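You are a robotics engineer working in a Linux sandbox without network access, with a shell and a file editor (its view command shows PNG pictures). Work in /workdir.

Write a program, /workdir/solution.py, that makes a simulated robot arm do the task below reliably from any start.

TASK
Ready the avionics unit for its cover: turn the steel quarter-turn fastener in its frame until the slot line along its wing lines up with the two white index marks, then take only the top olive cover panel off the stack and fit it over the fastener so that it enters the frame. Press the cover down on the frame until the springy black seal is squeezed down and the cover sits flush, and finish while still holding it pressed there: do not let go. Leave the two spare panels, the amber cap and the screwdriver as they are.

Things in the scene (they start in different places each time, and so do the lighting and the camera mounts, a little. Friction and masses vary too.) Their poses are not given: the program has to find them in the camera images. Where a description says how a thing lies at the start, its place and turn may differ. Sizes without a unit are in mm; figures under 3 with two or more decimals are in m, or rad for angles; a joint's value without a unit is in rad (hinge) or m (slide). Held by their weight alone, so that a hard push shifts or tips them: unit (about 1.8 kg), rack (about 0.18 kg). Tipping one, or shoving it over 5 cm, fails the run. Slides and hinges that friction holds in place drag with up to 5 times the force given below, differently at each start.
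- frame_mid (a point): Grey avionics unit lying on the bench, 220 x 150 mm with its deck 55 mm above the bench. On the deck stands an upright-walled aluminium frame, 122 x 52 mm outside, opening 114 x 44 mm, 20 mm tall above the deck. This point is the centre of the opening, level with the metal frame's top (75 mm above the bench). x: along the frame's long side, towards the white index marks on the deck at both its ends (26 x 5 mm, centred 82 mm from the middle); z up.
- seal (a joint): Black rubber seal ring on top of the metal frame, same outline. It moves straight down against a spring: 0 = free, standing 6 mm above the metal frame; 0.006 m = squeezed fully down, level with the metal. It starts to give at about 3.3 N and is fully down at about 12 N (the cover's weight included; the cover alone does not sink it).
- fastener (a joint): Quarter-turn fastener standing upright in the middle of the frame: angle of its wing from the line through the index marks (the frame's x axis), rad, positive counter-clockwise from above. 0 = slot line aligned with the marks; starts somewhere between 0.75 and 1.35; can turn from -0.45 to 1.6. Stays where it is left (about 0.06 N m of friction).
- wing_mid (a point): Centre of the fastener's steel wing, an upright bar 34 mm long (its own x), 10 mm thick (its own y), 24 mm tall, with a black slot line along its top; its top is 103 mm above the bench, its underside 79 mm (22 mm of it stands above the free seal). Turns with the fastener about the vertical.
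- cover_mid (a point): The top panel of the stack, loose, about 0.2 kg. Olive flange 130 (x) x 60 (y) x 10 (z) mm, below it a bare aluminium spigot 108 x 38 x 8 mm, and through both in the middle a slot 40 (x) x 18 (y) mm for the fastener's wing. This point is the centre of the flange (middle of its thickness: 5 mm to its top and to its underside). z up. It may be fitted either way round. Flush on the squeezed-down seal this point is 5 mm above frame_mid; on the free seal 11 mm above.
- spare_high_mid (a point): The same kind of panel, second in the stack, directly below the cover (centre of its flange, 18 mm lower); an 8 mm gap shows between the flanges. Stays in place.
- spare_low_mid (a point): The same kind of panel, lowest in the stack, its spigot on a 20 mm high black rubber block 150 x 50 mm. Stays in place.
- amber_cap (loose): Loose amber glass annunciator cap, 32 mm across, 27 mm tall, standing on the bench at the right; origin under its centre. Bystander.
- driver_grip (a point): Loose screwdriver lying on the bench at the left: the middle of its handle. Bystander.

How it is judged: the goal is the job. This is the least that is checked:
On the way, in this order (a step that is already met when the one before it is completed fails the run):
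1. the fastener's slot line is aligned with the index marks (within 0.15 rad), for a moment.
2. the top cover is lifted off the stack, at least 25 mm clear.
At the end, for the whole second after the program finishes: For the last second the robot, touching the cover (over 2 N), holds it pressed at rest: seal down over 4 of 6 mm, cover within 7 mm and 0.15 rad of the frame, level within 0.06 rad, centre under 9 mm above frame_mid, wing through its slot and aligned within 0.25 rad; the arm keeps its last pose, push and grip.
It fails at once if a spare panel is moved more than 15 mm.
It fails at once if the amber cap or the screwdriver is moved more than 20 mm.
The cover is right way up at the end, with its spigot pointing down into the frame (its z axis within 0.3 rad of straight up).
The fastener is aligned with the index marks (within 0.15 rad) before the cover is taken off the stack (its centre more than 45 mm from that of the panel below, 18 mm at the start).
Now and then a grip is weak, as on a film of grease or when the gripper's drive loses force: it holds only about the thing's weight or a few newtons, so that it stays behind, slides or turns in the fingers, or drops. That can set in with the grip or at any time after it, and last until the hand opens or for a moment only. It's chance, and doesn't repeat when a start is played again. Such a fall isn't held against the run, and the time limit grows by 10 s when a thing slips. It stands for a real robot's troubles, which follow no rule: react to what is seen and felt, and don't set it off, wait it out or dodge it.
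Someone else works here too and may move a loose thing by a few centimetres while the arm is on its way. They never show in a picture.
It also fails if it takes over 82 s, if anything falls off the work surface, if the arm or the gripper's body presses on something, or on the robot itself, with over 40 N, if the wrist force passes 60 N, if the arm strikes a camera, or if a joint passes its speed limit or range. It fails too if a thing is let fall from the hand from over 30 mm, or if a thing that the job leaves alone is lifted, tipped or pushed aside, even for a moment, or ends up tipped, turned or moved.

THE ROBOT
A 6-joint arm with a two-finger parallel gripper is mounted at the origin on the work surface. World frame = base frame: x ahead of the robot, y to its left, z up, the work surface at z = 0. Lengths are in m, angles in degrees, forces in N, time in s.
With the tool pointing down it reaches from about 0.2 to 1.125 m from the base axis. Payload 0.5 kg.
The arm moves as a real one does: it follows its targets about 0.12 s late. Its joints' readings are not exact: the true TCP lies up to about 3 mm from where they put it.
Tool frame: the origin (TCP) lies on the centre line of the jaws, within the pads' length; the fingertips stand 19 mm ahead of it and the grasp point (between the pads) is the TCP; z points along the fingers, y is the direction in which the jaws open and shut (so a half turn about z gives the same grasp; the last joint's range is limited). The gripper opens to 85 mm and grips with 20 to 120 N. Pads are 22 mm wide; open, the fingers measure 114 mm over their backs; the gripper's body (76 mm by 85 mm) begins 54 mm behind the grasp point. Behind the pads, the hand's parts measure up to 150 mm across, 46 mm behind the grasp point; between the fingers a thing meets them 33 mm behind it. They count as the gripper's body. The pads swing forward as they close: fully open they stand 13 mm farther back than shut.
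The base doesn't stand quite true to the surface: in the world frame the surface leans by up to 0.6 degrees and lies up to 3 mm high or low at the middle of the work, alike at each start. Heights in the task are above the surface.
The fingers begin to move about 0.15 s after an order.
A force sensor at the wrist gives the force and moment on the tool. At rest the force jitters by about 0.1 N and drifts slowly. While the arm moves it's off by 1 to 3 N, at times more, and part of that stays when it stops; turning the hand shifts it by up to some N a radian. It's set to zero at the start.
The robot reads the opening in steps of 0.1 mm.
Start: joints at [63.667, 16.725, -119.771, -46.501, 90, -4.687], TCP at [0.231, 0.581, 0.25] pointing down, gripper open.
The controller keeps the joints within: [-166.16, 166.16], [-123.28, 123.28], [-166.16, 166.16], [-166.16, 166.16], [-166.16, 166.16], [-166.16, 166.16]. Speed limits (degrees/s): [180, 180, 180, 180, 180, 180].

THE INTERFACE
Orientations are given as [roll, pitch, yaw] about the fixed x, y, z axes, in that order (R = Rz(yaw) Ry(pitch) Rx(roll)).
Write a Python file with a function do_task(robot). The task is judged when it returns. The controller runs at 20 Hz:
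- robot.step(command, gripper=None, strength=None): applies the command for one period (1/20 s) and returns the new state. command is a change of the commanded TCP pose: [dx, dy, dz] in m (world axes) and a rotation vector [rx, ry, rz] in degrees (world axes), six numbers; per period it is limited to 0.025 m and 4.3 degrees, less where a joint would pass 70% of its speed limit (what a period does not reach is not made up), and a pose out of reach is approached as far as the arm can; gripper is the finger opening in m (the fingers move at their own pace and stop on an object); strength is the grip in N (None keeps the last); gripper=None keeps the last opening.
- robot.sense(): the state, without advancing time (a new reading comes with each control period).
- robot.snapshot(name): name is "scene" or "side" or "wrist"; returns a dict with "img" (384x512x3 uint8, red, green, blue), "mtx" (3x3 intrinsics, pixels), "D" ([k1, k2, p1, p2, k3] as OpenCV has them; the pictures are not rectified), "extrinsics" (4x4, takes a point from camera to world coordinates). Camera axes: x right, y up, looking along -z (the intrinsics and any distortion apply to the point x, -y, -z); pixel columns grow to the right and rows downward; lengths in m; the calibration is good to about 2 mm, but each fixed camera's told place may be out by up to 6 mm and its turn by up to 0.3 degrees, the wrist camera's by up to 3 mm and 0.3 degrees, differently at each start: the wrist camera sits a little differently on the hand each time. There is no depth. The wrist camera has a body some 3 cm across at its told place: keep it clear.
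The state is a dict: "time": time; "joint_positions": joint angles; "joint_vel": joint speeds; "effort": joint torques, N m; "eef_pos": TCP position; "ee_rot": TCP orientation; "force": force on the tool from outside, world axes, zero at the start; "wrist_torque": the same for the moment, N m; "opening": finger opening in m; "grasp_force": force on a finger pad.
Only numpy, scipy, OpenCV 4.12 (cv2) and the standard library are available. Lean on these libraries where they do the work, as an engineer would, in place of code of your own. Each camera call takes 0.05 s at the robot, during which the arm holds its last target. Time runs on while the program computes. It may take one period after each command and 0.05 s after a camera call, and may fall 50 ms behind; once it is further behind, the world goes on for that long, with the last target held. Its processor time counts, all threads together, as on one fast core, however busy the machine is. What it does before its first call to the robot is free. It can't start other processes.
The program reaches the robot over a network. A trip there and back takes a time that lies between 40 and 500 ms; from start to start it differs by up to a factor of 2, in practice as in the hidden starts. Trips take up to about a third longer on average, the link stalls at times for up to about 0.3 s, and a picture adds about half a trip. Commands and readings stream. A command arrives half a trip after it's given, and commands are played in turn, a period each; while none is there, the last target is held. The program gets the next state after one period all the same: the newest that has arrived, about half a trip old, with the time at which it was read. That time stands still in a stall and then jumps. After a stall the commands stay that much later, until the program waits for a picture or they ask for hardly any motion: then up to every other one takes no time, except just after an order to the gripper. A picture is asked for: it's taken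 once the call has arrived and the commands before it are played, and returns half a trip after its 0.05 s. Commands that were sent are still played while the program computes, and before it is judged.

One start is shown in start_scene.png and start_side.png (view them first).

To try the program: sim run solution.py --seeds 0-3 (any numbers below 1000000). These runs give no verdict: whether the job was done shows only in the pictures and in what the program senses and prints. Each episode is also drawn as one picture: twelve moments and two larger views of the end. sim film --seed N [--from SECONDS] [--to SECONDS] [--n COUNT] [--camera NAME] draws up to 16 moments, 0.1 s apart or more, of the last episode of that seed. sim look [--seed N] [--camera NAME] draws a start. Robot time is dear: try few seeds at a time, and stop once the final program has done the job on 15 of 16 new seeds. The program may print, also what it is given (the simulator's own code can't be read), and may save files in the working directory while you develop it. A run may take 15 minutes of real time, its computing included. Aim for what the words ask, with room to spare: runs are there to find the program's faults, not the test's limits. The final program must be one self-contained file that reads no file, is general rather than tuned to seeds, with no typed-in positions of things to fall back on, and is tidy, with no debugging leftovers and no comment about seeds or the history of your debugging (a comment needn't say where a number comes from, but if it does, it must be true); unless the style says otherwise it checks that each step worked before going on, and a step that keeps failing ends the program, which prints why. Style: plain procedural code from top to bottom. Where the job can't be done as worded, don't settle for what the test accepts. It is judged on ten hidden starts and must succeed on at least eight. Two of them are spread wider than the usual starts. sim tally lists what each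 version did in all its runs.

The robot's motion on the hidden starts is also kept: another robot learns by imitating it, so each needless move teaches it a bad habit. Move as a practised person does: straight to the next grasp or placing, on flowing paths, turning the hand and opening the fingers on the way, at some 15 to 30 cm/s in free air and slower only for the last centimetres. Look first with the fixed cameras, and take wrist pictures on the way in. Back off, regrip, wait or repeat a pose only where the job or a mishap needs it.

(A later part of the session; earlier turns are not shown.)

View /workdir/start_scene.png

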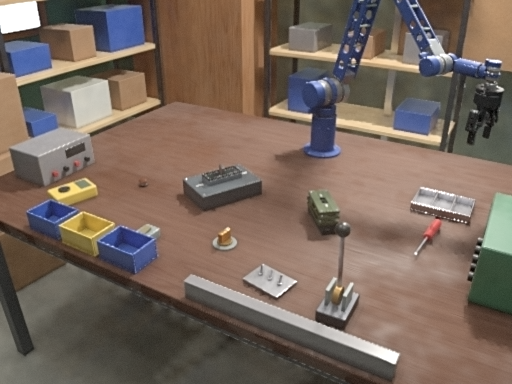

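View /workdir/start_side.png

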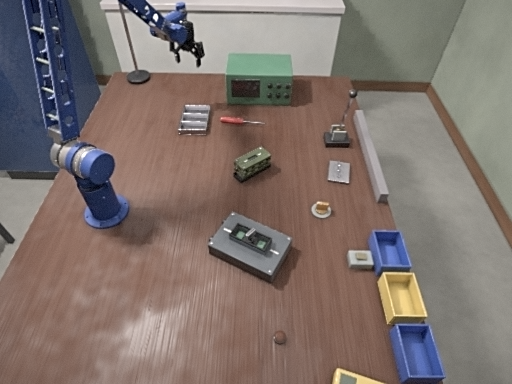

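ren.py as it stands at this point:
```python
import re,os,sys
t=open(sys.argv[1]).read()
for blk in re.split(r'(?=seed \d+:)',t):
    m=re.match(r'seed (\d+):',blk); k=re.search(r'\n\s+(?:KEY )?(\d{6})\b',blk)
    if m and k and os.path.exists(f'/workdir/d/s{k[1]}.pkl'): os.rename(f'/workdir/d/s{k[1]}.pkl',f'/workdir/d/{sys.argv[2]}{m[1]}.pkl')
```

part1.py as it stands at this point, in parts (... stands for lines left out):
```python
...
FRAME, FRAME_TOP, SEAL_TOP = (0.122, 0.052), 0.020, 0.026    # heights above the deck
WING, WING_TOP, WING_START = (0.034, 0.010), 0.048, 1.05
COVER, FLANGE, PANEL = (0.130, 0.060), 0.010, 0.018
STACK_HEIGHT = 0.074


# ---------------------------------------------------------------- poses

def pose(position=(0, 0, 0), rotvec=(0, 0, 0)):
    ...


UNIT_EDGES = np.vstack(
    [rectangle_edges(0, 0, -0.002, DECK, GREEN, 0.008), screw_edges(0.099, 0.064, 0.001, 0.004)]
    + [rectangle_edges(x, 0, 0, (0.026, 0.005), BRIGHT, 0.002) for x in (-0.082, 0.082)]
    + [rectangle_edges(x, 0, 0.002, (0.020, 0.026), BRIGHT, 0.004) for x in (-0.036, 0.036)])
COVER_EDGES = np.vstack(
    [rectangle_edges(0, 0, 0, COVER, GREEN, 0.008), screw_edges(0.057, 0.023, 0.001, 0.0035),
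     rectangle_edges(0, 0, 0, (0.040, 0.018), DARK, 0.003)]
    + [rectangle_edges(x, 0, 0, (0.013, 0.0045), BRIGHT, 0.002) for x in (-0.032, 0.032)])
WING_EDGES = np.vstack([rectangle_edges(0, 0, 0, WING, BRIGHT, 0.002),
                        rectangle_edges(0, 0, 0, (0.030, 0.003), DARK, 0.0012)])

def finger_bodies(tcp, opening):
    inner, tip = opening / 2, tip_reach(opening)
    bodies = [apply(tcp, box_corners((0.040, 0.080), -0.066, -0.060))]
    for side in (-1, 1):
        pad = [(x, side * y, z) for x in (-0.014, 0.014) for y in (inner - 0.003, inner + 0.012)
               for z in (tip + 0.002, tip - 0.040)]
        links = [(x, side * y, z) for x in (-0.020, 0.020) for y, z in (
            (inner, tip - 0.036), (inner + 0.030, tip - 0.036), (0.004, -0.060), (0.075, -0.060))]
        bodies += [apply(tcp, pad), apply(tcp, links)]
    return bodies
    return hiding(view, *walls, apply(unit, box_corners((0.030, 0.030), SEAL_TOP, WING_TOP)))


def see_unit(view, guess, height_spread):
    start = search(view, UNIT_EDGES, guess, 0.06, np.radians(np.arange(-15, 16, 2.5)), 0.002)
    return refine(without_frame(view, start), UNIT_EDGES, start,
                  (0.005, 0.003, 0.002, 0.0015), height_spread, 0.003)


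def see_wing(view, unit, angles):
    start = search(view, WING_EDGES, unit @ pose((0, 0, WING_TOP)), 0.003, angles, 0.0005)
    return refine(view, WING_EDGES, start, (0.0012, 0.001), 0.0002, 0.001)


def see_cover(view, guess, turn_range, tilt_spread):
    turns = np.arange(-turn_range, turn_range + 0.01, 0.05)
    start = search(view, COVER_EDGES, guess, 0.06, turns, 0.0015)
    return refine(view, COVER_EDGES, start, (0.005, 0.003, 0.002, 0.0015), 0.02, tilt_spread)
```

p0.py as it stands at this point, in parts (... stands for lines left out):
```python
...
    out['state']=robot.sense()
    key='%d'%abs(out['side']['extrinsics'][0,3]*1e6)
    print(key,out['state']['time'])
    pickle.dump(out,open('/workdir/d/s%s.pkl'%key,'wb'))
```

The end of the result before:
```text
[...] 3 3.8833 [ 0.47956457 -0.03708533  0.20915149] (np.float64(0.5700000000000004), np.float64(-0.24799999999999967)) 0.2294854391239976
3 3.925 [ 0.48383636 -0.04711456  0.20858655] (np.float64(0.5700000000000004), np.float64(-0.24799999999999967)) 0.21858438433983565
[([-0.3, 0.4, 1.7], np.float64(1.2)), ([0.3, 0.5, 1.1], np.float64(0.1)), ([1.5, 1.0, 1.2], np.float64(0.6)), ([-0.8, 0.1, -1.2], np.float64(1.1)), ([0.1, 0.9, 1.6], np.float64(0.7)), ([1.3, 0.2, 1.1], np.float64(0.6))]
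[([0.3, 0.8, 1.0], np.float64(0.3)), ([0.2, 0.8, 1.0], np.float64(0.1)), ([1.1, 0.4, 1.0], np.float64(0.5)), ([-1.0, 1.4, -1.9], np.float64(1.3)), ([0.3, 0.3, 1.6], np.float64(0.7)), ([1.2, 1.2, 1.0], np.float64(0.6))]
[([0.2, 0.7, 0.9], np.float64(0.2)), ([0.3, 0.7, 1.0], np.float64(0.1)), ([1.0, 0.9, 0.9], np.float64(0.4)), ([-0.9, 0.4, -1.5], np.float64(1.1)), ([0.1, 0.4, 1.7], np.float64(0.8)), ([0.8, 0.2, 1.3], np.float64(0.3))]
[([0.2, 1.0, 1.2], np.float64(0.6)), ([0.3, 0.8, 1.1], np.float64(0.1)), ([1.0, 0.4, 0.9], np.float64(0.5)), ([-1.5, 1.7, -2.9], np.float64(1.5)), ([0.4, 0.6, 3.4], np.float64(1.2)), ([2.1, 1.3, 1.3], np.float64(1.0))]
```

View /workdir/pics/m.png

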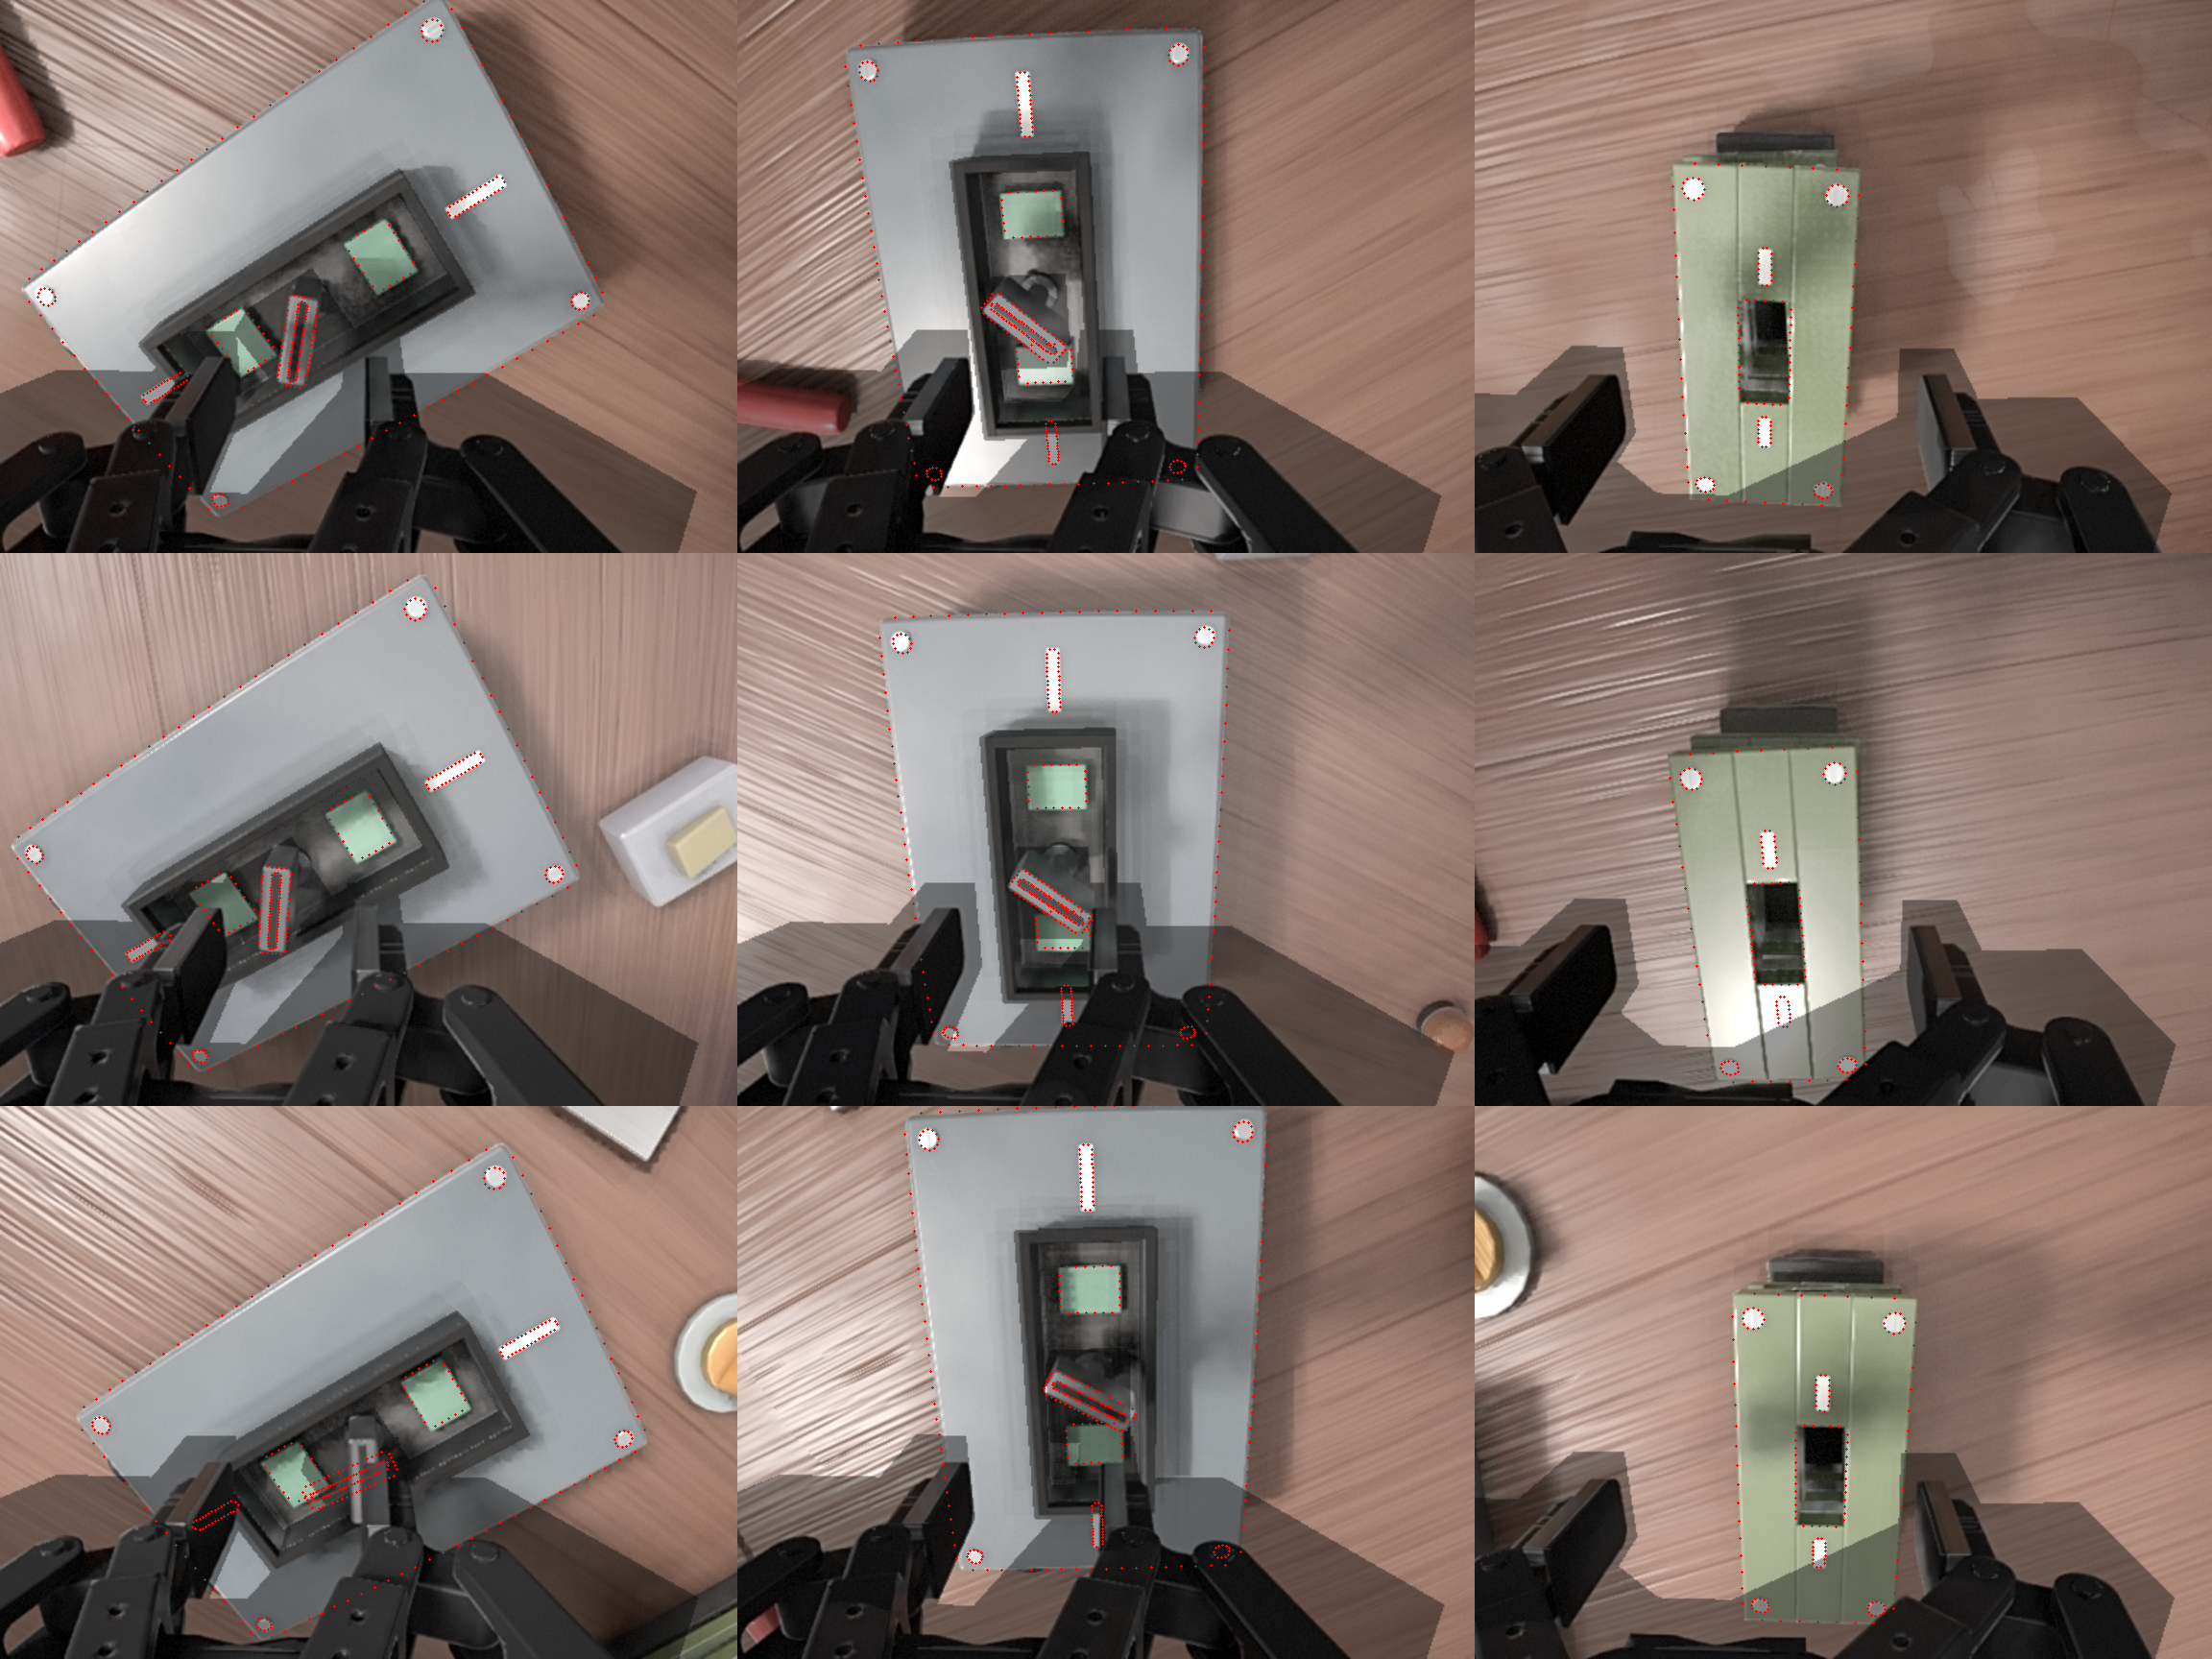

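```bash
cd /workdir; python3 - <<'E'
s=open('part1.py').read()
s=s.replace("""        pad = [(x, side * y, z) for x in (-0.014, 0.014) for y in (inner - 0.003, inner + 0.012)
               for z in (tip + 0.002, tip - 0.040)]
        links = [(x, side * y, z) for x in (-0.020, 0.020) for y, z in (
            (inner, tip - 0.036), (inner + 0.030, tip - 0.036), (0.004, -0.060), (0.075, -0.060))]""",
"""        pad = [(x, side * y, z) for x in (-0.013, 0.011) for y in (inner - 0.002, inner + 0.011)
               for z in (tip, tip - 0.040)]
        links = [(x, side * y, z) for x in (-0.018, 0.018) for y, z in (
            (inner, tip - 0.040), (inner + 0.030, tip - 0.040), (0.012, -0.060), (0.075, -0.060))]""")
s=s.replace("box_corners((0.040, 0.080), -0.066, -0.060)","box_corners((0.034, 0.080), -0.066, -0.062)")
s=s.replace("height_spread, 0.003)","height_spread, 0.03)")
s=s.replace("0.099, 0.064, 0.001, 0.004)","0.0995, 0.0642, 0.001, 0.0039)").replace("(0.013, 0.0045)","(0.0127, 0.0044)").replace("0.001, 0.0035)","0.001, 0.0034)")
s=s[:s.index("def see_unit")]+'''def see_unit(view, guess, height_spread):
    start = search(view, UNIT_EDGES, guess, 0.06, np.radians(np.arange(-15, 16, 3)), 0.0025)
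    return refine(without_frame(view, start), UNIT_EDGES, start,
                  (0.006, 0.003, 0.002, 0.0015), height_spread, 0.03)


def see_wing(view, unit):
    """The wing's pose, which is sought over its whole range of turn."""
    start = search(view, WING_EDGES, unit @ pose((0, 0, WING_TOP)), 0.003,
                   np.arange(-0.5, 1.65, 0.07), 0.0006)
    return refine(view, WING_EDGES, start, (0.0012, 0.001), 0.0002, 0.001)


def see_cover(view, guesses, reach, turn_range):
    """The best fit of the cover from the guesses, which are tried until one fits well."""
    best = (0.0, None)
    for guess in guesses:
        turns = np.arange(-turn_range, turn_range + 0.01, 0.06)
        start = search(view, COVER_EDGES, guess, reach, turns, 0.0015)
        fit = refine(view, COVER_EDGES, start, (0.005, 0.003, 0.002, 0.0015), 0.05, 0.3)
        best = max(best, fit, key=lambda item: item[0])
        if best[0] > SURE_FIT:
            break
    return best
'''
s=s.replace("STACK_HEIGHT = 0.074\n","STACK_HEIGHT = 0.074\n\nGOOD_FIT, SURE_FIT = 0.5, 0.7    # shares of a model's visible edges that lie on the picture's\n")
open('part1.py','w').write(s)
E
cat > part2.py <<'E'


# ---------------------------------------------------------------- the arm
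# A hand pose is the TCP's pose rolled half a turn, so that its z points up like the things'.
# A target is a hand pose as [x, y, z, roll, pitch, yaw].

PERIOD = 0.05
START = np.array([0.2305, 0.581, 0.250, 0, 0, np.radians(68.354)])
ROLL_OVER = pose(rotvec=(np.pi, 0, 0))
OPEN = 0.085
FAST, GENTLE, TURN_RATE = 0.28, 0.09, 1.1


def target_of(hand):
    return np.append(hand[:3, 3], Rotation.from_matrix(hand[:3, :3]).as_euler("xyz"))


def hand_of(target):
    return pose(target[:3], Rotation.from_euler("xyz", target[3:]).as_rotvec())


def start_arm(robot):
    extrinsics = robot.snapshot("wrist")["extrinsics"]
    state = robot.sense()
    tcp = pose(state["eef_pos"], Rotation.from_euler("xyz", state["ee_rot"], True).as_rotvec())
    return {"robot": robot, "state": state, "target": START.copy(),
            "mount": np.linalg.inv(extrinsics) @ tcp}


def send(arm, target, opening=None, strength=None):
    """One control period towards the target; returns the newest state."""
    turn = Rotation.from_euler("xyz", target[3:]) * Rotation.from_euler("xyz", arm["target"][3:]).inv()
    command = np.append(target[:3] - arm["target"][:3], turn.as_rotvec(degrees=True))
    arm["state"] = arm["robot"].step(command, opening, strength)
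    arm["target"] = np.array(target)
    return arm["state"]


def hold(arm, seconds, until=None, opening=None, strength=None):
    """Keep the target for so long, or until the state meets the condition."""
    for _ in range(round(seconds / PERIOD)):
        state = send(arm, arm["target"], opening, strength)
        opening = strength = None
        if until and until(state):
            return True
    return False


def glide(arm, legs, opening=None, stop=None):
    """Run through legs of (hand pose, speed, overlap) as one smooth path.

    Each leg sets off `overlap` seconds before the last one ends, which rounds the corner.
    Returns False if the stop condition cut the path short.
    """
    steps = np.zeros((600, 6))
    corner, end = arm["target"], 0
    for hand, speed, overlap in legs:
        change = target_of(hand) - corner
        distance = np.linalg.norm(change[:3])
        cruise = max(distance / speed, np.linalg.norm(change[3:]) / TURN_RATE, 0.2)
        easing = np.hanning(round(np.interp(distance, (0.03, 0.25), (0.3, 0.65)) / PERIOD) + 2)[1:-1]
        shares = np.convolve(np.ones(int(np.ceil(cruise / PERIOD))), easing)
        begin = max(end - round(overlap / PERIOD), 0)
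        steps[begin:begin + len(shares)] += np.outer(shares / shares.sum(), change)
        corner, end = corner + change, max(end, begin + len(shares))
    for target in arm["target"] + np.cumsum(steps[:end], 0):
        state = send(arm, target, opening)
        opening = None
        if stop and stop(state):
            return False
    return True


def facing(thing, yaw):
    """The thing's pose, or the same turned half round, whichever suits a hand at this yaw."""
    azimuth = np.arctan2(thing[1, 3], thing[0, 3])
    wanted = np.clip(yaw, azimuth - 0.7, azimuth + 0.7)
    if np.cos(yaw_of(thing) - wanted) < 0:
        return thing @ level((0, 0, 0), np.pi)
    return thing


def upright(thing, height=0.0):
    """A hand pose straight above the thing, along its long side."""
    return level(thing[:3, 3] + (0, 0, height), yaw_of(thing))


def wrist_view(arm):
    """A wrist picture with the fingers masked out, and the hand's pose when it was taken."""
    view = prepared(arm["robot"].snapshot("wrist"))
    arm["state"] = arm["robot"].sense()
    tcp = view["extrinsics"] @ arm["mount"]
    return hiding(view, *finger_bodies(tcp, arm["state"]["opening"])), tcp @ ROLL_OVER


def fixed_views(arm):
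    return [prepared(arm["robot"].snapshot(name)) for name in ("side", "scene")]


def bump_guard(arm, limit):
    """A stop condition: the wrist force has changed by more than the limit from now."""
    rest = np.array(arm["state"]["force"])
    return lambda state: np.linalg.norm(state["force"] - rest) > limit


def grip(arm, width, strength):
    """Close the fingers; True if they stop on something of about this width."""
    hold(arm, 2.0, lambda state: state["opening"] < width - 0.006
         or state["grasp_force"] > 0.5 * strength, 0.0, strength)
    return abs(arm["state"]["opening"] - width) < 0.004


def release(arm, opening, enough):
    hold(arm, 1.5, lambda state: state["opening"] > enough, opening)


def rise(arm, height):
    """A leg straight up to the height, if the hand is below it."""
    here = hand_of(arm["target"])
    return raised(here, max(height - here[2, 3], 0)), FAST, 0


# ---------------------------------------------------------------- the job

TRIES = 4
WING_GRIP, COVER_GRIP = 40, 60     # N
WING_BITE, COVER_BITE = 0.015, 0.012     # how far the fingertips go below the gripped top face
ALIGNED = 0.06
PRESS, PRESS_LEAST = 19.0, 15.0     # N; the seal is fully down at 12
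FLUSH = FRAME_TOP + FLANGE     # the pressed cover's top above the deck


def turn_fastener(arm, unit):
    """Turn the wing onto the index marks; returns the unit's pose as last seen."""
    unit = facing(unit, np.arctan2(unit[1, 3], unit[0, 3]) - 0.3)
    angle, at_wing = WING_START, False
    for _ in range(2 * TRIES):
        if not at_wing:
            hover = upright(unit @ level((0, 0, WING_TOP), angle), 0.050)
            glide(arm, [rise(arm, hover[2, 3]), (hover, FAST, 0.2)], 0.060)
        view, _ = wrist_view(arm)
        share, seen = see_unit(view, unit, 0.02)
        if share < GOOD_FIT:
            print("The unit is not where it was expected; looking again.")
            unit = facing(rough_pose(fixed_views(arm), DECK, [DECK_HEIGHT], False)[1], yaw_of(unit))
            at_wing = False
            continue
        unit = seen
        share, wing = see_wing(view, unit)
        if share < GOOD_FIT:
            print("The wing is not in clear view; looking again.")
            at_wing = False
            continue
        angle = yaw_of(np.linalg.inv(unit) @ wing)
        print(f"The wing stands {angle:+.3f} rad from the marks.")
        if abs(angle) < ALIGNED:
            return unit

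        height = tip_reach(WING[1]) - WING_BITE
        over = [] if at_wing else [(upright(wing, height + 0.030), FAST, 0)]
        reached = glide(arm, over + [(upright(wing, height), GENTLE, 0.3)], 0.032, bump_guard(arm, 8))
        at_wing = reached and grip(arm, WING[1], WING_GRIP)
        if at_wing:
            glide(arm, [(upright(wing @ level((0, 0, 0), -angle), height), GENTLE, 0)])
            hold(arm, 0.15)
            angle = 0
        else:
            print("The fingers missed the wing.")
        release(arm, OPEN, 0.028)
    raise RuntimeError("the fastener could not be aligned")


def find_cover(arm):
    return rough_pose(fixed_views(arm), COVER, [STACK_HEIGHT, PANEL], True)[1]


def take_cover(arm, cover, travel_height):
    """Grip the cover across its middle; returns its pose in the hand, or None."""
    cover = facing(cover, arm["target"][5])
    hover = upright(cover, 0.055)
    top = max(travel_height, hover[2, 3])
    glide(arm, [rise(arm, top), (raised(hover, top - hover[2, 3]), FAST, 0.25), (hover, FAST, 0.5)], OPEN)
    view, _ = wrist_view(arm)
    share, cover = see_cover(view, [cover], 0.06, 0.3)
    if share < GOOD_FIT:
        print("The cover is not where it was expected.")
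        return None
    height = tip_reach(COVER[1]) - COVER_BITE
    hand = upright(cover, height)
    reached = glide(arm, [(raised(hand, 0.030), FAST, 0), (hand, GENTLE, 0.3)], None, bump_guard(arm, 8))
    if reached and grip(arm, COVER[1], COVER_GRIP):
        return np.linalg.inv(hand) @ cover
    print("The fingers missed the cover.")
    return None


def lost(state):
    return state["opening"] < COVER[1] - 0.006


def press(arm, hand_flush):
    rest = arm["rest"]
    lowest = hand_flush[2, 3] - 0.009
    for _ in range(120):
        force = arm["state"]["force"][2] - rest[2]
        if force > PRESS:
            break
        target = arm["target"].copy()
        if target[2] < lowest:
            return False
        target[2] -= PERIOD * np.interp(force, (5, 14), (0.008, 0.003))
        send(arm, target)
    hold(arm, 1.0)
    return True


def do_task(robot):
    views = [prepared(robot.snapshot(name)) for name in ("side", "scene")]
    arm = start_arm(robot)
    unit = rough_pose(views, DECK, [DECK_HEIGHT], False)[1]
    cover = rough_pose(views, COVER, [STACK_HEIGHT], True)[1]
    unit = turn_fastener(arm, unit)
    held = take_cover(arm, cover, unit[2, 3] + WING_TOP + 0.035)
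    unit = facing(unit, arm["target"][5])
    hover = upright(unit, WING_TOP + PANEL + 0.014 - held[2, 3])
    glide(arm, [rise(arm, hover[2, 3]), (hover, FAST, 0.2)], None, lost)
    view, hand = wrist_view(arm)
    share, cover = see_cover(view, [hand @ held], 0.015, 0.12)
    print("in hand", share, target_of(np.linalg.inv(hand) @ cover).round(4), target_of(held).round(4))
    held = np.linalg.inv(hand) @ cover
    share, seen = see_unit(hiding(view, apply(cover, box_corners((0.134, 0.064), -0.012, 0))), unit, 0.002)
    print("unit", share, target_of(seen).round(4), target_of(unit).round(4))
    unit = seen
    flush = upright(unit @ pose((0, 0, FLUSH))) @ np.linalg.inv(upright(held))
    arm["rest"] = np.array(arm["robot"].sense()["force"])
    print("flush", target_of(flush).round(4))
    ok = glide(arm, [(raised(flush, 0.044), GENTLE, 0), (raised(flush, 0.007), 0.04, 0.1)], None, bump_guard(arm, 8))
    print(ok, press(arm, flush))
    view, hand = wrist_view(arm)
E
cat > wrap.py <<'E'


import pickle as _pk, types as _ty
_task = do_task
def do_task(robot):
    log=[]; pics=[]; cmd=np.zeros(6); cmd[:]=START
    def step(c,g=None,s=None):
        st=robot.step(c,g,s); cmd[:3]+=c[:3]; cmd[5]+=np.radians(c[5]); log.append((cmd.copy(),g,st)); return st
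    def snap(n):
        p=robot.snapshot(n); pics.append(dict(p,name=n,state=robot.sense())); return p
    try: _task(_ty.SimpleNamespace(step=step,snapshot=snap,sense=robot.sense))
    except Exception:
        import traceback; print(traceback.format_exc())
    finally:
        key='%d'%abs([p for p in pics if p['name']=='side'][0]['extrinsics'][0,3]*1e6); print('KEY',key)
        _pk.dump(dict(log=log,pics=pics),open('/workdir/d/s%s.pkl'%key,'wb'))
E
cat > go.sh <<'E'
cat part1.py part2.py > solution.py; cat solution.py wrap.py > dev.py; sim run dev.py --seeds $1 > logr; python3 ren.py logr run; grep -v -e 'printed:' -e 'drawn' -e KEY logr
E
cat > lg.py <<'E'
import pickle,sys,numpy as np
np.set_printoptions(precision=1,suppress=True,linewidth=200,floatmode='fixed',sign=' ')
d=pickle.load(open(f'/workdir/d/run{sys.argv[1]}.pkl','rb')); a,b,k=float(sys.argv[2]),float(sys.argv[3]),int(sys.argv[4])
print([(p['name'],round(p['state']['time'],2)) for p in d['pics']])
for i,(c,g,s) in enumerate(d['log']):
    if a<=s['time']<=b and (i%k==0 or g is not None): print('%.2f'%s['time'],c[:3]*1e3,s['eef_pos']*1e3,'%.1f %.1f'%(np.degrees(c[5]),s['ee_rot'][2]),'F',s['force'],'M',s['wrist_torque']*100,'%.1f %.0f'%(s['opening']*1e3,s['grasp_force']),g if g is not None else '')
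E
sh go.sh 0-1; python3 lg.py 0 3 30 2
```

```text
seed 0: ran (20.25 s, 0.46 s of it while the program computed)
  peaks (forces smoothed over 0.04 s; joint_speed as a share of its limit): {'wrist_N': 24.45, 'joint_speed': 0.33}
    The wing stands +0.820 rad from the marks.
    The wing stands +0.004 rad from the marks.
    in hand 0.6074766355140186 [-0.0004 -0.0017 -0.0033 -0.0037  0.0232  0.0033] [-0.      0.     -0.0018  0.0057 -0.0072 -0.    ]
    unit 0.9217391304347826 [ 0.5147  0.2437  0.0535  0.007  -0.0115 -0.4839] [ 0.5147  0.2438  0.0534  0.0063 -0.0119 -0.4848]
    flush [ 0.5155  0.2451  0.0868  0.      0.     -0.4872]
    True True
seed 1: ran (22.24 s, 0.47 s of it while the program computed)
  peaks (forces smoothed over 0.04 s; joint_speed as a share of its limit): {'wrist_N': 21.87, 'joint_speed': 0.32}
    The wing stands +0.914 rad from the marks.
    The wing stands +0.017 rad from the marks.
    in hand 0.7767857142857143 [-0.0002  0.0014 -0.0039  0.0093  0.0089  0.002 ] [ 0.      0.     -0.0018 -0.0405 -0.0004  0.    ]
    unit 0.9259259259259259 [ 0.5824 -0.2073  0.0493  0.0044 -0.01    0.4491] [ 0.5823 -0.2073  0.0497  0.0043 -0.0081  0.4491]
    flush [ 0.5831 -0.2087  0.0832  0.      0.      0.4471]
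    True True
2 run
[('side', 0.23), ('scene', 0.54), ('wrist', 0.86), ('wrist', 3.76), ('wrist', 7.09), ('wrist', 10.0), ('wrist', 14.3), ('wrist', 18.87)]
3.08 [ 501.2  256.5  157.7] [ 454.5  313.5  180.8] 32.0 38.3 F [ 2.4  1.9  1.5] M [-1.4 -3.6 -1.2] 59.9 0 
3.18 [ 509.8  246.2  154.8] [ 470.2  292.2  173.9] 30.9 36.0 F [ 1.1 -1.5 -0.8] M [-3.5 -4.9 -0.8] 59.9 0 
3.28 [ 513.9  241.3  153.4] [ 483.8  272.0  166.9] 30.3 33.8 F [ 2.3 -1.7 -0.7] M [-5.1 -4.3 -1.3] 59.9 0 
3.38 [ 514.9  240.1  153.0] [ 495.6  257.1  162.4] 30.2 32.2 F [ 0.9 -2.0 -0.9] M [-5.4 -6.8 -1.4] 59.9 0 
3.92 [ 515.0  240.0  152.8] [ 514.7  239.9  153.5] 30.0 30.2 F [ 1.2 -0.7 -0.2] M [-2.9 -4.1 -1.3] 59.9 0 0.032
4.02 [ 515.3  240.7  149.9] [ 514.8  239.9  153.3] 28.1 30.2 F [ 1.1 -0.5 -0.0] M [-2.1 -4.0 -1.4] 59.9 0 
4.12 [ 515.9  242.1  142.2] [ 514.9  239.9  153.3] 23.6 30.2 F [ 1.2 -0.8 -0.1] M [-1.4 -3.7 -1.1] 59.9 0 
4.22 [ 516.4  243.1  131.7] [ 515.3  240.1  152.8] 20.2 29.6 F [ 1.7 -1.4  0.4] M [-2.5 -5.5 -1.0] 57.5 0 
4.33 [ 516.5  243.4  122.3] [ 516.2  240.4  149.7] 19.4 27.1 F [ 0.5 -0.8  0.4] M [-3.3 -2.3 -0.8] 43.1 0 
4.42 [ 516.5  243.4  113.9] [ 518.1  241.1  143.0] 19.4 23.3 F [ 0.5 -1.1 -0.1] M [-3.2 -4.9 -1.0] 32.1 0 
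4.52 [ 516.5  243.4  108.5] [ 520.2  241.8  134.6] 19.4 20.7 F [ 1.9 -1.0 -0.7] M [-4.3 -4.0 -1.7] 32.0 0 
4.61 [ 516.5  243.4  107.3] [ 521.7  242.4  126.3] 19.4 19.6 F [ 2.2 -0.6  0.2] M [-2.1 -5.1 -1.0] 32.0 0 
4.67 [ 516.5  243.4  107.3] [ 521.1  242.2  119.9] 19.4 19.3 F [ 1.8 -2.2 -0.2] M [-2.9 -5.9 -2.1] 32.0 0 0.0
4.72 [ 516.5  243.4  107.3] [ 520.2  241.9  115.5] 19.4 19.3 F [ 1.9 -1.3 -0.3] M [-5.1 -4.5 -2.2] 32.0 0 
4.82 [ 516.5  243.4  107.3] [ 518.6  242.0  109.7] 19.4 19.3 F [ 1.7 -1.4 -0.8] M [-4.7 -5.5 -1.3] 32.0 0 
4.92 [ 516.5  243.4  107.3] [ 517.5  242.6  107.6] 19.4 19.4 F [ 1.7 -1.0 -0.2] M [-4.0 -5.1 -1.8] 32.0 0 
5.03 [ 516.5  243.4  107.3] [ 517.2  243.0  107.6] 19.4 19.4 F [ 1.6 -1.1 -0.3] M [-4.1 -4.6 -1.7] 23.6 0 
5.12 [ 516.5  243.4  107.3] [ 516.5  244.6  107.6] 19.4 19.5 F [-2.2  0.7  6.6] M [ 23.4  44.3   0.9] 9.0 31 
5.22 [ 516.5  243.4  107.3] [ 516.6  244.5  107.7] 18.6 19.5 F [ 0.2  0.0  2.6] M [26.2 25.7 -0.4] 8.8 42 
5.33 [ 516.5  243.4  107.3] [ 516.6  244.5  107.7] 14.6 19.5 F [ 0.1  0.5  2.6] M [33.3 25.0 -1.0] 8.8 42 
5.42 [ 516.5  243.4  107.3] [ 516.6  244.4  107.7] 8.5 19.4 F [-0.0  0.8  2.6] M [ 38.2  25.8   5.4] 8.8 42 
5.53 [ 516.5  243.4  107.3] [ 516.6  244.5  107.6] 2.2 18.1 F [ 0.4  1.1  3.4] M [ 50.4  20.0   7.4] 8.8 42 
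5.62 [ 516.5  243.4  107.3] [ 516.6  244.5  107.7] -4.0 14.2 F [ 0.4  2.8  2.7] M [ 74.6  13.4   8.6] 8.8 42 
5.72 [ 516.5  243.4  107.3] [ 516.6  244.6  107.7] -10.3 8.6 F [ 1.9  2.1  3.7] M [ 84.5  15.4   7.8] 8.8 42 
5.83 [ 516.5  243.4  107.3] [ 516.6  244.6  107.7] -16.6 2.5 F [ 1.5  2.3  2.9] M [ 93.2  15.3   8.7] 8.8 42 
5.92 [ 516.5  243.4  107.3] [ 516.6  244.5  107.7] -22.7 -3.8 F [ 2.2  2.4  3.9] M [ 83.8  10.5   7.2] 8.8 42 
6.02 [ 516.5  243.4  107.3] [ 516.6  244.5  107.7] -26.6 -9.5 F [ 1.7  2.1  2.7] M [ 72.5   4.2   7.8] 8.8 42 
6.12 [ 516.5  243.4  107.3] [ 516.6  244.5  107.7] -27.5 -16.3 F [ 1.9  1.6  2.1] M [67.1 -2.7  7.3] 8.8 42 
6.22 [ 516.5  243.4  107.3] [ 516.7  244.5  107.7] -27.5 -22.0 F [ 1.6 -0.6  2.1] M [60.9 -7.6  6.4] 8.8 42 
6.33 [ 516.5  243.4  107.3] [ 516.7  244.6  107.7] -27.5 -25.8 F [ 2.2  1.2  1.9] M [ 78.2 -16.5   6.5] 8.8 42 0.085
6.42 [ 516.5  243.4  107.3] [ 516.6  244.5  107.7] -27.5 -27.1 F [ 2.4  0.5  1.2] M [ 63.5 -14.2   5.4] 8.8 42 
6.53 [ 516.5  243.4  107.3] [ 516.6  244.5  107.7] -27.5 -27.4 F [ 2.5  0.8  1.3] M [ 71.8 -14.3   5.7] 8.8 42 
6.62 [ 516.5  243.4  107.3] [ 516.6  244.5  107.6] -27.5 -27.4 F [ 3.3  1.7 -2.4] M [ 82.9 -30.0   5.2] 9.3 26 
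6.72 [ 516.5  243.4  107.3] [ 516.0  242.9  107.1] -27.5 -27.5 F [ 2.3 -3.9  0.0] M [-15.7  -8.3  -3.3] 22.1 0 
7.26 [ 516.5  243.4  107.7] [ 515.6  243.5  107.0] -27.5 -27.5 F [ 1.8 -3.0 -0.2] M [-10.3  -5.9  -3.1] 85.0 0 0.085
7.36 [ 516.5  243.4  113.0] [ 515.6  243.6  107.0] -27.5 -27.5 F [ 2.0 -3.1 -0.2] M [-10.7  -6.7  -3.1] 85.0 0 
7.45 [ 516.5  243.3  125.1] [ 515.5  243.6  107.0] -27.5 -27.5 F [ 2.0 -2.9 -0.0] M [-11.0  -7.4  -3.3] 85.0 0 
7.55 [ 516.2  241.6  134.4] [ 514.9  243.3  106.5] -27.5 -27.5 F [ 2.7 -2.7 -0.4] M [-8.9 -8.0 -2.8] 85.0 0 
7.66 [ 515.1  235.3  136.4] [ 512.8  242.6  110.2] -27.2 -27.5 F [ 1.1 -3.7 -1.3] M [-12.1  -4.6  -4.0] 85.0 0 
7.74 [ 512.8  221.9  136.4] [ 513.3  242.6  120.2] -26.8 -27.5 F [ 1.3 -2.5 -0.0] M [-10.0  -6.8  -3.6] 85.0 0 
7.86 [ 509.2  201.3  136.4] [ 515.4  241.1  133.3] -26.0 -27.4 F [ 2.7 -2.7  1.5] M [-8.8 -6.0 -3.9] 85.0 0 
7.94 [ 504.9  176.1  136.4] [ 517.6  236.8  138.0] -25.2 -27.1 F [ 2.1 -1.9  1.6] M [ -5.3 -10.6  -3.6] 85.0 0 
8.06 [ 500.3  149.3  136.4] [ 515.0  221.1  138.2] -24.2 -26.6 F [ 2.0 -1.8 -0.9] M [-6.1 -6.7 -3.9] 85.0 0 
8.16 [ 495.6  122.4  136.4] [ 511.1  200.3  137.7] -23.3 -25.8 F [ 0.6 -3.0 -0.1] M [-7.9 -7.7 -3.7] 85.0 0 
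8.26 [ 491.0   95.6  136.4] [ 506.8  175.2  137.6] -22.3 -25.0 F [ 3.3 -3.7 -0.4] M [-8.3 -7.1 -3.8] 85.0 0 
8.35 [ 486.4   68.7  136.4] [ 502.6  150.7  137.5] -21.4 -24.2 F [ 0.5 -5.0  0.9] M [-11.5  -6.7  -3.0] 85.0 0 
8.46 [ 481.7   41.8  136.4] [ 497.6  121.4  137.5] -20.5 -23.2 F [ 0.7 -3.0  0.6] M [-11.0  -6.3  -3.2] 85.0 0 
8.56 [ 477.1   15.0  136.4] [ 493.0   94.4  137.5] -19.5 -22.3 F [ 1.9 -4.4 -0.3] M [-9.7 -5.3 -3.0] 85.0 0 
8.65 [472.4 -11.9 136.4] [ 488.7   69.7  137.5] -18.6 -21.4 F [ 1.8 -6.3 -1.9] M [-10.7  -6.8  -2.3] 85.0 0 
8.76 [467.8 -38.8 136.4] [ 483.7   40.5  137.5] -17.6 -20.4 F [ 4.8 -2.2  0.2] M [-11.8  -7.2  -3.1] 85.0 0 
8.86 [463.2 -65.6 136.4] [ 479.0   13.5  137.5] -16.7 -19.4 F [ 0.7 -2.8 -2.3] M [-10.0  -6.8  -3.5] 85.0 0 
8.95 [458.5 -92.5 136.4] [474.7 -11.2 137.5] -15.8 -18.6 F [-0.7 -4.6 -1.2] M [-10.2  -6.0  -3.5] 85.0 0 
9.06 [ 453.9 -119.4  136.4] [469.7 -40.4 137.5] -14.8 -17.6 F [ 0.3 -3.9  0.6] M [-8.8 -6.0 -2.3] 85.0 0 
9.16 [ 449.4 -145.7  136.4] [465.0 -67.4 137.5] -13.9 -16.6 F [ 2.8 -2.7  0.4] M [-10.0  -7.2  -3.3] 85.0 0 
9.26 [ 445.3 -169.0  135.9] [460.1 -94.3 137.5] -13.1 -15.7 F [ 2.7 -2.9  0.3] M [-8.3 -7.9 -3.3] 85.0 0 
9.35 [ 442.4 -186.2  133.5] [ 454.5 -118.4  137.5] -12.5 -14.8 F [ 2.8 -2.8 -0.4] M [-9.4 -7.3 -4.2] 85.0 0 
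9.45 [ 440.7 -195.9  130.5] [ 448.5 -143.9  138.1] -12.1 -13.9 F [ 2.2 -2.7  1.4] M [-10.3  -5.5  -3.3] 85.0 0 
9.55 [ 440.1 -199.4  129.1] [ 444.9 -167.2  139.7] -12.0 -13.2 F [ 2.6 -3.1 -0.6] M [-12.3  -4.7  -3.2] 85.0 0 
9.66 [ 440.0 -200.0  129.0] [ 441.4 -185.5  138.1] -12.0 -12.7 F [ 2.9 -4.6  0.8] M [-15.4  -5.3  -2.6] 85.0 0 
10.18 [ 440.1 -199.9  127.1] [ 439.8 -199.9  129.5] -12.1 -12.0 F [ 2.1 -2.3  0.1] M [-7.6 -7.6 -3.7] 85.0 0 
10.28 [ 440.3 -199.5  118.3] [ 439.9 -200.0  129.3] -12.4 -12.0 F [ 2.0 -2.7  0.1] M [-9.0 -6.5 -3.5] 85.0 0 
10.38 [ 440.6 -198.9  103.9] [ 440.0 -200.1  129.1] -12.8 -12.0 F [ 2.0 -2.6  0.2] M [-8.5 -5.8 -3.1] 85.0 0 
10.47 [ 440.7 -198.6   91.6] [ 441.1 -200.7  127.0] -13.0 -12.0 F [ 2.4 -2.1  0.8] M [-6.9 -5.4 -2.7] 85.0 0 
10.57 [ 440.7 -198.6   82.7] [ 443.6 -202.2  119.5] -13.0 -12.4 F [ 2.2 -3.2  1.4] M [-9.7 -8.1 -2.8] 85.0 0 
10.68 [ 440.7 -198.6   75.3] [ 444.4 -202.6  106.1] -13.0 -12.8 F [ 2.6 -3.4  1.6] M [-9.3 -5.5 -3.2] 85.0 0 
10.78 [ 440.7 -198.6   72.2] [ 443.9 -202.4   93.4] -13.0 -13.0 F [ 0.8 -3.7  0.4] M [-9.3 -5.7 -2.9] 85.0 0 
10.87 [ 440.7 -198.6   72.0] [ 443.7 -202.2   84.4] -13.0 -13.1 F [ 1.1 -3.6 -0.2] M [-9.5 -6.3 -3.2] 85.0 0 0.0
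10.97 [ 440.7 -198.6   72.0] [ 442.5 -201.5   76.8] -13.0 -13.1 F [ 2.6 -2.4 -0.7] M [-9.2 -6.9 -2.7] 85.0 0 
11.06 [ 440.7 -198.6   72.0] [ 441.4 -200.8   73.0] -13.0 -13.1 F [ 2.3 -2.5 -0.2] M [-8.7 -5.8 -3.3] 85.0 0 
11.18 [ 440.7 -198.6   72.0] [ 440.9 -200.3   72.3] -13.0 -13.1 F [ 1.5 -2.7 -0.3] M [-10.4  -5.8  -3.0] 84.5 0 
11.27 [ 440.7 -198.6   72.0] [ 440.9 -199.7   72.3] -13.0 -13.1 F [ 1.6 -2.8 -0.1] M [-9.4 -4.3 -2.4] 72.8 0 
11.37 [ 440.7 -198.6   72.0] [ 441.1 -199.2   72.5] -13.0 -13.0 F [-5.3  0.5 30.4] M [ 58.0 107.9  -2.3] 58.7 47 
11.47 [ 440.7 -198.6   74.5] [ 441.6 -199.3   72.8] -13.0 -13.0 F [ 1.4 -3.2  4.6] M [-10.5   9.7  -4.3] 58.3 65 
11.56 [ 440.7 -198.6   87.1] [ 441.6 -199.3   72.8] -13.0 -13.0 F [ 1.3 -3.3  5.0] M [-13.0  10.1  -3.9] 58.3 65 
11.68 [ 440.7 -198.6  109.5] [ 441.6 -199.3   72.8] -13.0 -13.0 F [ 1.3 -3.3  5.0] M [-11.7  10.1  -3.4] 58.3 65 
11.78 [ 440.7 -198.5  128.0] [ 440.2 -198.5   72.9] -13.0 -13.0 F [ 1.5 -3.0 -2.3] M [-8.7 -6.3 -3.6] 58.3 65 
11.87 [ 441.0 -196.9  134.8] [ 437.7 -197.0   80.7] -13.1 -13.0 F [ 0.9 -3.2 -3.2] M [-9.9 -8.8 -2.9] 58.3 64 
11.97 [ 442.1 -190.6  135.3] [ 435.3 -195.6  101.0] -13.3 -13.0 F [ 2.3 -3.4 -2.4] M [-7.4 -2.8 -2.8] 58.3 64 
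12.07 [ 444.3 -177.1  135.3] [ 436.3 -195.8  120.0] -13.7 -13.0 F [ 2.5 -2.3 -1.1] M [-10.8  -7.0  -3.4] 58.3 64 
12.18 [ 447.7 -156.6  135.3] [ 437.5 -194.3  129.3] -14.4 -13.1 F [ 2.1 -3.1 -1.9] M [-14.1  -4.4  -2.4] 58.3 64 
12.26 [ 452.0 -131.5  135.3] [ 439.3 -190.0  131.7] -15.2 -13.3 F [ 1.3 -1.8 -1.9] M [-13.6  -1.5  -3.0] 58.3 64 
12.38 [ 456.4 -104.7  135.3] [ 445.0 -177.2  133.7] -16.1 -13.9 F [ 2.0 -3.6 -2.5] M [-20.2  -9.6  -1.7] 58.3 64 
12.46 [460.9 -77.9 135.3] [ 448.5 -161.4  134.0] -17.0 -14.4 F [ 0.6 -2.3 -0.7] M [-14.8  -6.1  -3.1] 58.3 64 
12.57 [465.4 -51.1 135.3] [ 453.2 -133.0  134.0] -17.9 -15.4 F [ 2.1 -1.0 -2.2] M [-11.2  -6.6  -3.6] 58.3 64 
12.68 [469.9 -24.3 135.3] [ 457.7 -106.4  134.0] -18.8 -16.2 F [ 1.1 -3.6 -2.3] M [-9.6 -5.7 -3.0] 58.3 64 
12.78 [ 474.3    2.5  135.3] [462.1 -79.4 134.0] -19.7 -17.1 F [ 2.0 -2.5 -3.0] M [-9.4 -7.6 -2.9] 58.3 64 
12.88 [ 478.8   29.3  135.3] [466.0 -52.4 134.0] -20.6 -18.0 F [ 1.4 -2.6 -1.8] M [-10.8  -7.8  -3.2] 58.3 64 
12.97 [ 483.3   56.1  135.3] [468.4 -25.1 134.0] -21.5 -18.8 F [ 3.0 -4.0 -1.1] M [-9.0 -2.8 -3.1] 58.3 64 
13.07 [ 487.8   83.0  135.3] [ 472.2    1.7  135.2] -22.4 -19.7 F [ 3.4 -2.5 -1.8] M [-9.8 -5.7 -3.1] 58.3 64 
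13.17 [ 492.3  109.8  135.3] [ 476.7   26.1  137.0] -23.3 -20.6 F [ 1.5 -3.4 -0.6] M [-10.7  -5.3  -3.1] 58.3 64 
13.27 [ 496.7  136.6  135.3] [ 481.4   52.8  137.9] -24.2 -21.4 F [ 0.5 -1.4 -2.1] M [-11.7  -5.6  -4.0] 58.3 64 
13.38 [ 501.2  163.4  135.3] [ 486.3   81.8  138.1] -25.1 -22.4 F [ 1.9 -1.7 -2.8] M [-9.0 -4.6 -2.4] 58.3 64 
13.47 [ 505.6  189.7  135.3] [ 490.7  108.5  138.2] -26.0 -23.3 F [ 0.7 -2.1 -0.6] M [-10.0  -6.8  -3.7] 58.3 64 
13.57 [ 509.5  212.9  135.3] [ 495.1  135.3  138.3] -26.7 -24.2 F [ 1.9 -3.1 -2.7] M [-10.7  -5.5  -4.6] 58.3 64 
13.68 [ 512.4  230.1  135.3] [ 499.6  162.0  138.3] -27.3 -25.1 F [ 2.7 -2.9 -1.2] M [-9.6 -5.3 -3.3] 58.3 64 
13.78 [ 514.0  239.7  135.3] [ 503.9  188.0  138.4] -27.6 -25.9 F [ 1.7 -3.7  0.0] M [-6.1 -5.2 -3.2] 58.3 64 
13.86 [ 514.6  243.3  135.3] [ 507.2  207.6  138.5] -27.8 -26.5 F [ 0.8 -2.4 -1.9] M [-6.3 -6.3 -3.6] 58.3 64 
13.97 [ 514.7  243.8  135.3] [ 510.6  228.6  138.6] -27.8 -27.1 F [ 0.5 -2.4  0.9] M [-3.3 -6.4 -4.2] 58.3 64 
14.49 [ 514.7  243.9  135.0] [ 514.3  243.8  135.6] -27.8 -27.8 F [ 1.9 -3.3 -1.7] M [-12.2  -6.0  -3.7] 58.3 64 
14.58 [ 515.0  244.3  133.5] [ 514.5  243.8  135.6] -27.8 -27.8 F [ 1.9 -3.4 -2.0] M [-12.4  -5.8  -3.5] 58.3 64 
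14.69 [ 515.3  244.8  131.7] [ 514.6  243.9  135.5] -27.9 -27.8 F [ 1.9 -3.5 -1.9] M [-11.5  -5.7  -2.6] 58.3 64 
14.78 [ 515.5  245.0  130.8] [ 514.6  243.9  135.1] -27.9 -27.8 F [ 2.0 -3.5 -1.3] M [-11.3  -6.3  -3.4] 58.3 64 
14.88 [ 515.5  245.1  129.3] [ 514.5  243.8  133.4] -27.9 -27.9 F [ 1.7 -4.0 -2.4] M [-12.1  -5.4  -3.6] 58.3 64 
14.99 [ 515.5  245.1  126.0] [ 515.1  244.0  131.6] -27.9 -27.9 F [ 1.6 -3.2 -1.9] M [-10.7  -5.9  -2.9] 58.3 64 
15.09 [ 515.5  245.1  122.1] [ 515.5  244.2  130.6] -27.9 -28.0 F [ 1.4 -2.9 -1.5] M [-10.2  -4.7  -3.6] 58.3 64 
15.18 [ 515.5  245.1  118.2] [ 515.9  244.8  129.5] -27.9 -27.9 F [ 1.8 -2.9 -1.6] M [-10.1  -5.3  -3.8] 58.3 64 
15.29 [ 515.5  245.1  114.3] [ 516.7  245.3  126.9] -27.9 -27.9 F [ 1.9 -3.0 -2.0] M [-12.0  -6.3  -4.5] 58.3 64 
15.38 [ 515.5  245.1  110.4] [ 517.4  245.7  123.8] -27.9 -27.9 F [ 1.8 -4.0 -1.7] M [-13.4  -4.2  -3.5] 58.3 64 
15.49 [ 515.5  245.1  106.5] [ 518.3  246.0  120.0] -27.9 -27.9 F [ 1.5 -3.3 -1.2] M [-10.1  -5.9  -2.8] 58.3 64 
15.58 [ 515.5  245.1  102.6] [ 517.9  245.9  116.2] -27.9 -27.9 F [ 2.2 -4.2 -1.7] M [-11.0  -6.4  -3.6] 58.3 64 
15.69 [ 515.5  245.1   98.7] [ 516.8  245.5  111.3] -27.9 -27.9 F [ 2.5 -3.5 -2.2] M [-9.7 -6.5 -4.0] 58.3 64 
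15.79 [ 515.5  245.1   95.3] [ 516.2  245.3  107.1] -27.9 -27.9 F [ 2.5 -2.9 -2.1] M [-10.2  -5.1  -3.5] 58.3 64 
15.89 [ 515.5  245.1   93.9] [ 515.9  245.2  103.1] -27.9 -27.9 F [ 2.3 -3.1 -2.1] M [-10.1  -6.1  -3.2] 58.3 64 
15.99 [ 515.5  245.1   93.4] [ 515.8  245.1   99.2] -27.9 -27.9 F [ 1.6 -3.1 -1.5] M [-10.1  -5.6  -3.0] 58.3 64 
16.08 [ 515.5  245.1   92.6] [ 515.6  245.0   96.0] -27.9 -27.9 F [ 2.6 -3.3 -2.0] M [-10.0  -5.9  -2.8] 58.3 64 
16.19 [ 515.5  245.1   91.8] [ 515.4  245.0   94.2] -27.9 -27.9 F [ 2.2 -3.4 -2.2] M [-10.3  -6.0  -3.6] 58.3 64 
16.29 [ 515.5  245.1   91.0] [ 515.6  245.0   93.7] -27.9 -27.9 F [ 2.0 -3.5 -1.6] M [-11.3  -6.7  -3.6] 58.3 64 
16.39 [ 515.5  245.1   90.2] [ 515.7  245.1   93.2] -27.9 -27.9 F [-0.2 -4.1  1.7] M [-28.6  27.6  -3.8] 58.3 65 
16.49 [ 515.5  245.1   89.4] [ 515.6  245.1   92.7] -27.9 -27.9 F [ 0.1 -3.7  2.2] M [-29.3  32.4  -3.5] 58.3 65 
16.59 [ 515.5  245.1   88.6] [ 515.7  245.1   92.0] -27.9 -27.9 F [-0.5 -3.9  3.0] M [-33.4  41.8  -4.7] 58.3 65 
16.68 [ 515.5  245.1   87.8] [ 515.7  245.1   91.5] -27.9 -27.9 F [-1.0 -3.6  4.1] M [-37.1  50.5  -5.2] 58.3 65 
16.78 [ 515.5  245.1   87.1] [ 515.6  245.1   90.7] -27.9 -27.9 F [-1.4 -3.9  4.9] M [-40.2  60.8  -4.2] 58.3 65 
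16.89 [ 515.5  245.1   86.4] [ 515.7  245.1   89.9] -27.9 -27.9 F [-1.4 -4.4  6.4] M [-45.5  70.7  -5.4] 58.3 65 
16.98 [ 515.5  245.1   85.8] [ 515.7  245.1   89.3] -27.9 -27.9 F [-2.4 -4.5  7.1] M [-49.5  81.2  -4.6] 58.3 65 
17.08 [ 515.5  245.1   85.3] [ 515.7  245.1   88.6] -27.9 -27.9 F [-2.6 -4.5  8.8] M [-53.1  90.7  -4.5] 58.3 66 
17.18 [ 515.5  245.1   84.8] [ 515.7  245.1   88.1] -27.9 -27.9 F [-3.2 -4.4  9.2] M [-55.6 100.5  -5.0] 58.3 66 
17.29 [ 515.5  245.1   84.3] [ 515.7  245.1   87.4] -27.9 -27.9 F [-3.7 -4.7  9.8] M [-59.5 109.2  -5.5] 58.3 66 
17.39 [ 515.5  245.1   83.9] [ 515.7  245.1   87.2] -27.9 -27.9 F [-6.0 -5.6 14.9] M [-85.9 159.6  -6.4] 58.3 66 
17.49 [ 515.5  245.1   83.6] [ 515.7  245.1   87.2] -27.9 -27.9 F [-6.4 -5.9 16.2] M [-94.4 167.5  -7.6] 58.3 67 
17.59 [ 515.5  245.1   83.4] [ 516.0  245.2   87.2] -27.9 -27.9 F [-7.0 -6.3 18.3] M [-109.3  180.9  -10.6] 58.3 67 
17.69 [ 515.5  245.1   83.4] [ 516.3  245.3   87.2] -27.9 -27.9 F [-7.4 -6.7 19.9] M [-118.6  187.0  -10.3] 58.3 67 
17.79 [ 515.5  245.1   83.4] [ 516.4  245.3   87.2] -27.9 -27.9 F [-7.6 -6.9 21.5] M [-126.4  194.7  -10.2] 58.3 67 
17.89 [ 515.5  245.1   83.4] [ 516.6  245.4   87.3] -27.9 -27.9 F [-7.6 -6.6 22.0] M [-128.5  198.1  -11.9] 58.3 67 
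17.99 [ 515.5  245.1   83.4] [ 516.5  245.4   87.3] -27.9 -27.9 F [-7.7 -6.8 22.0] M [-129.9  199.5  -11.7] 58.3 67 
18.07 [ 515.5  245.1   83.4] [ 516.5  245.3   87.2] -27.9 -27.9 F [-7.7 -6.8 22.0] M [-129.7  199.8  -11.8] 58.3 67 
18.19 [ 515.5  245.1   83.4] [ 516.5  245.3   87.2] -27.9 -27.9 F [-7.8 -6.9 22.0] M [-129.6  200.0  -11.0] 58.3 67 
18.29 [ 515.5  245.1   83.4] [ 516.6  245.3   87.3] -27.9 -27.9 F [-7.7 -6.8 22.0] M [-129.8  200.4  -11.0] 58.3 67 
18.38 [ 515.5  245.1   83.4] [ 516.5  245.4   87.3] -27.9 -27.9 F [-7.6 -6.7 22.0] M [-129.7  200.4  -11.8] 58.3 67 
18.49 [ 515.5  245.1   83.4] [ 516.5  245.4   87.3] -27.9 -27.9 F [-7.7 -6.9 22.0] M [-129.8  200.0  -11.5] 58.3 67
```

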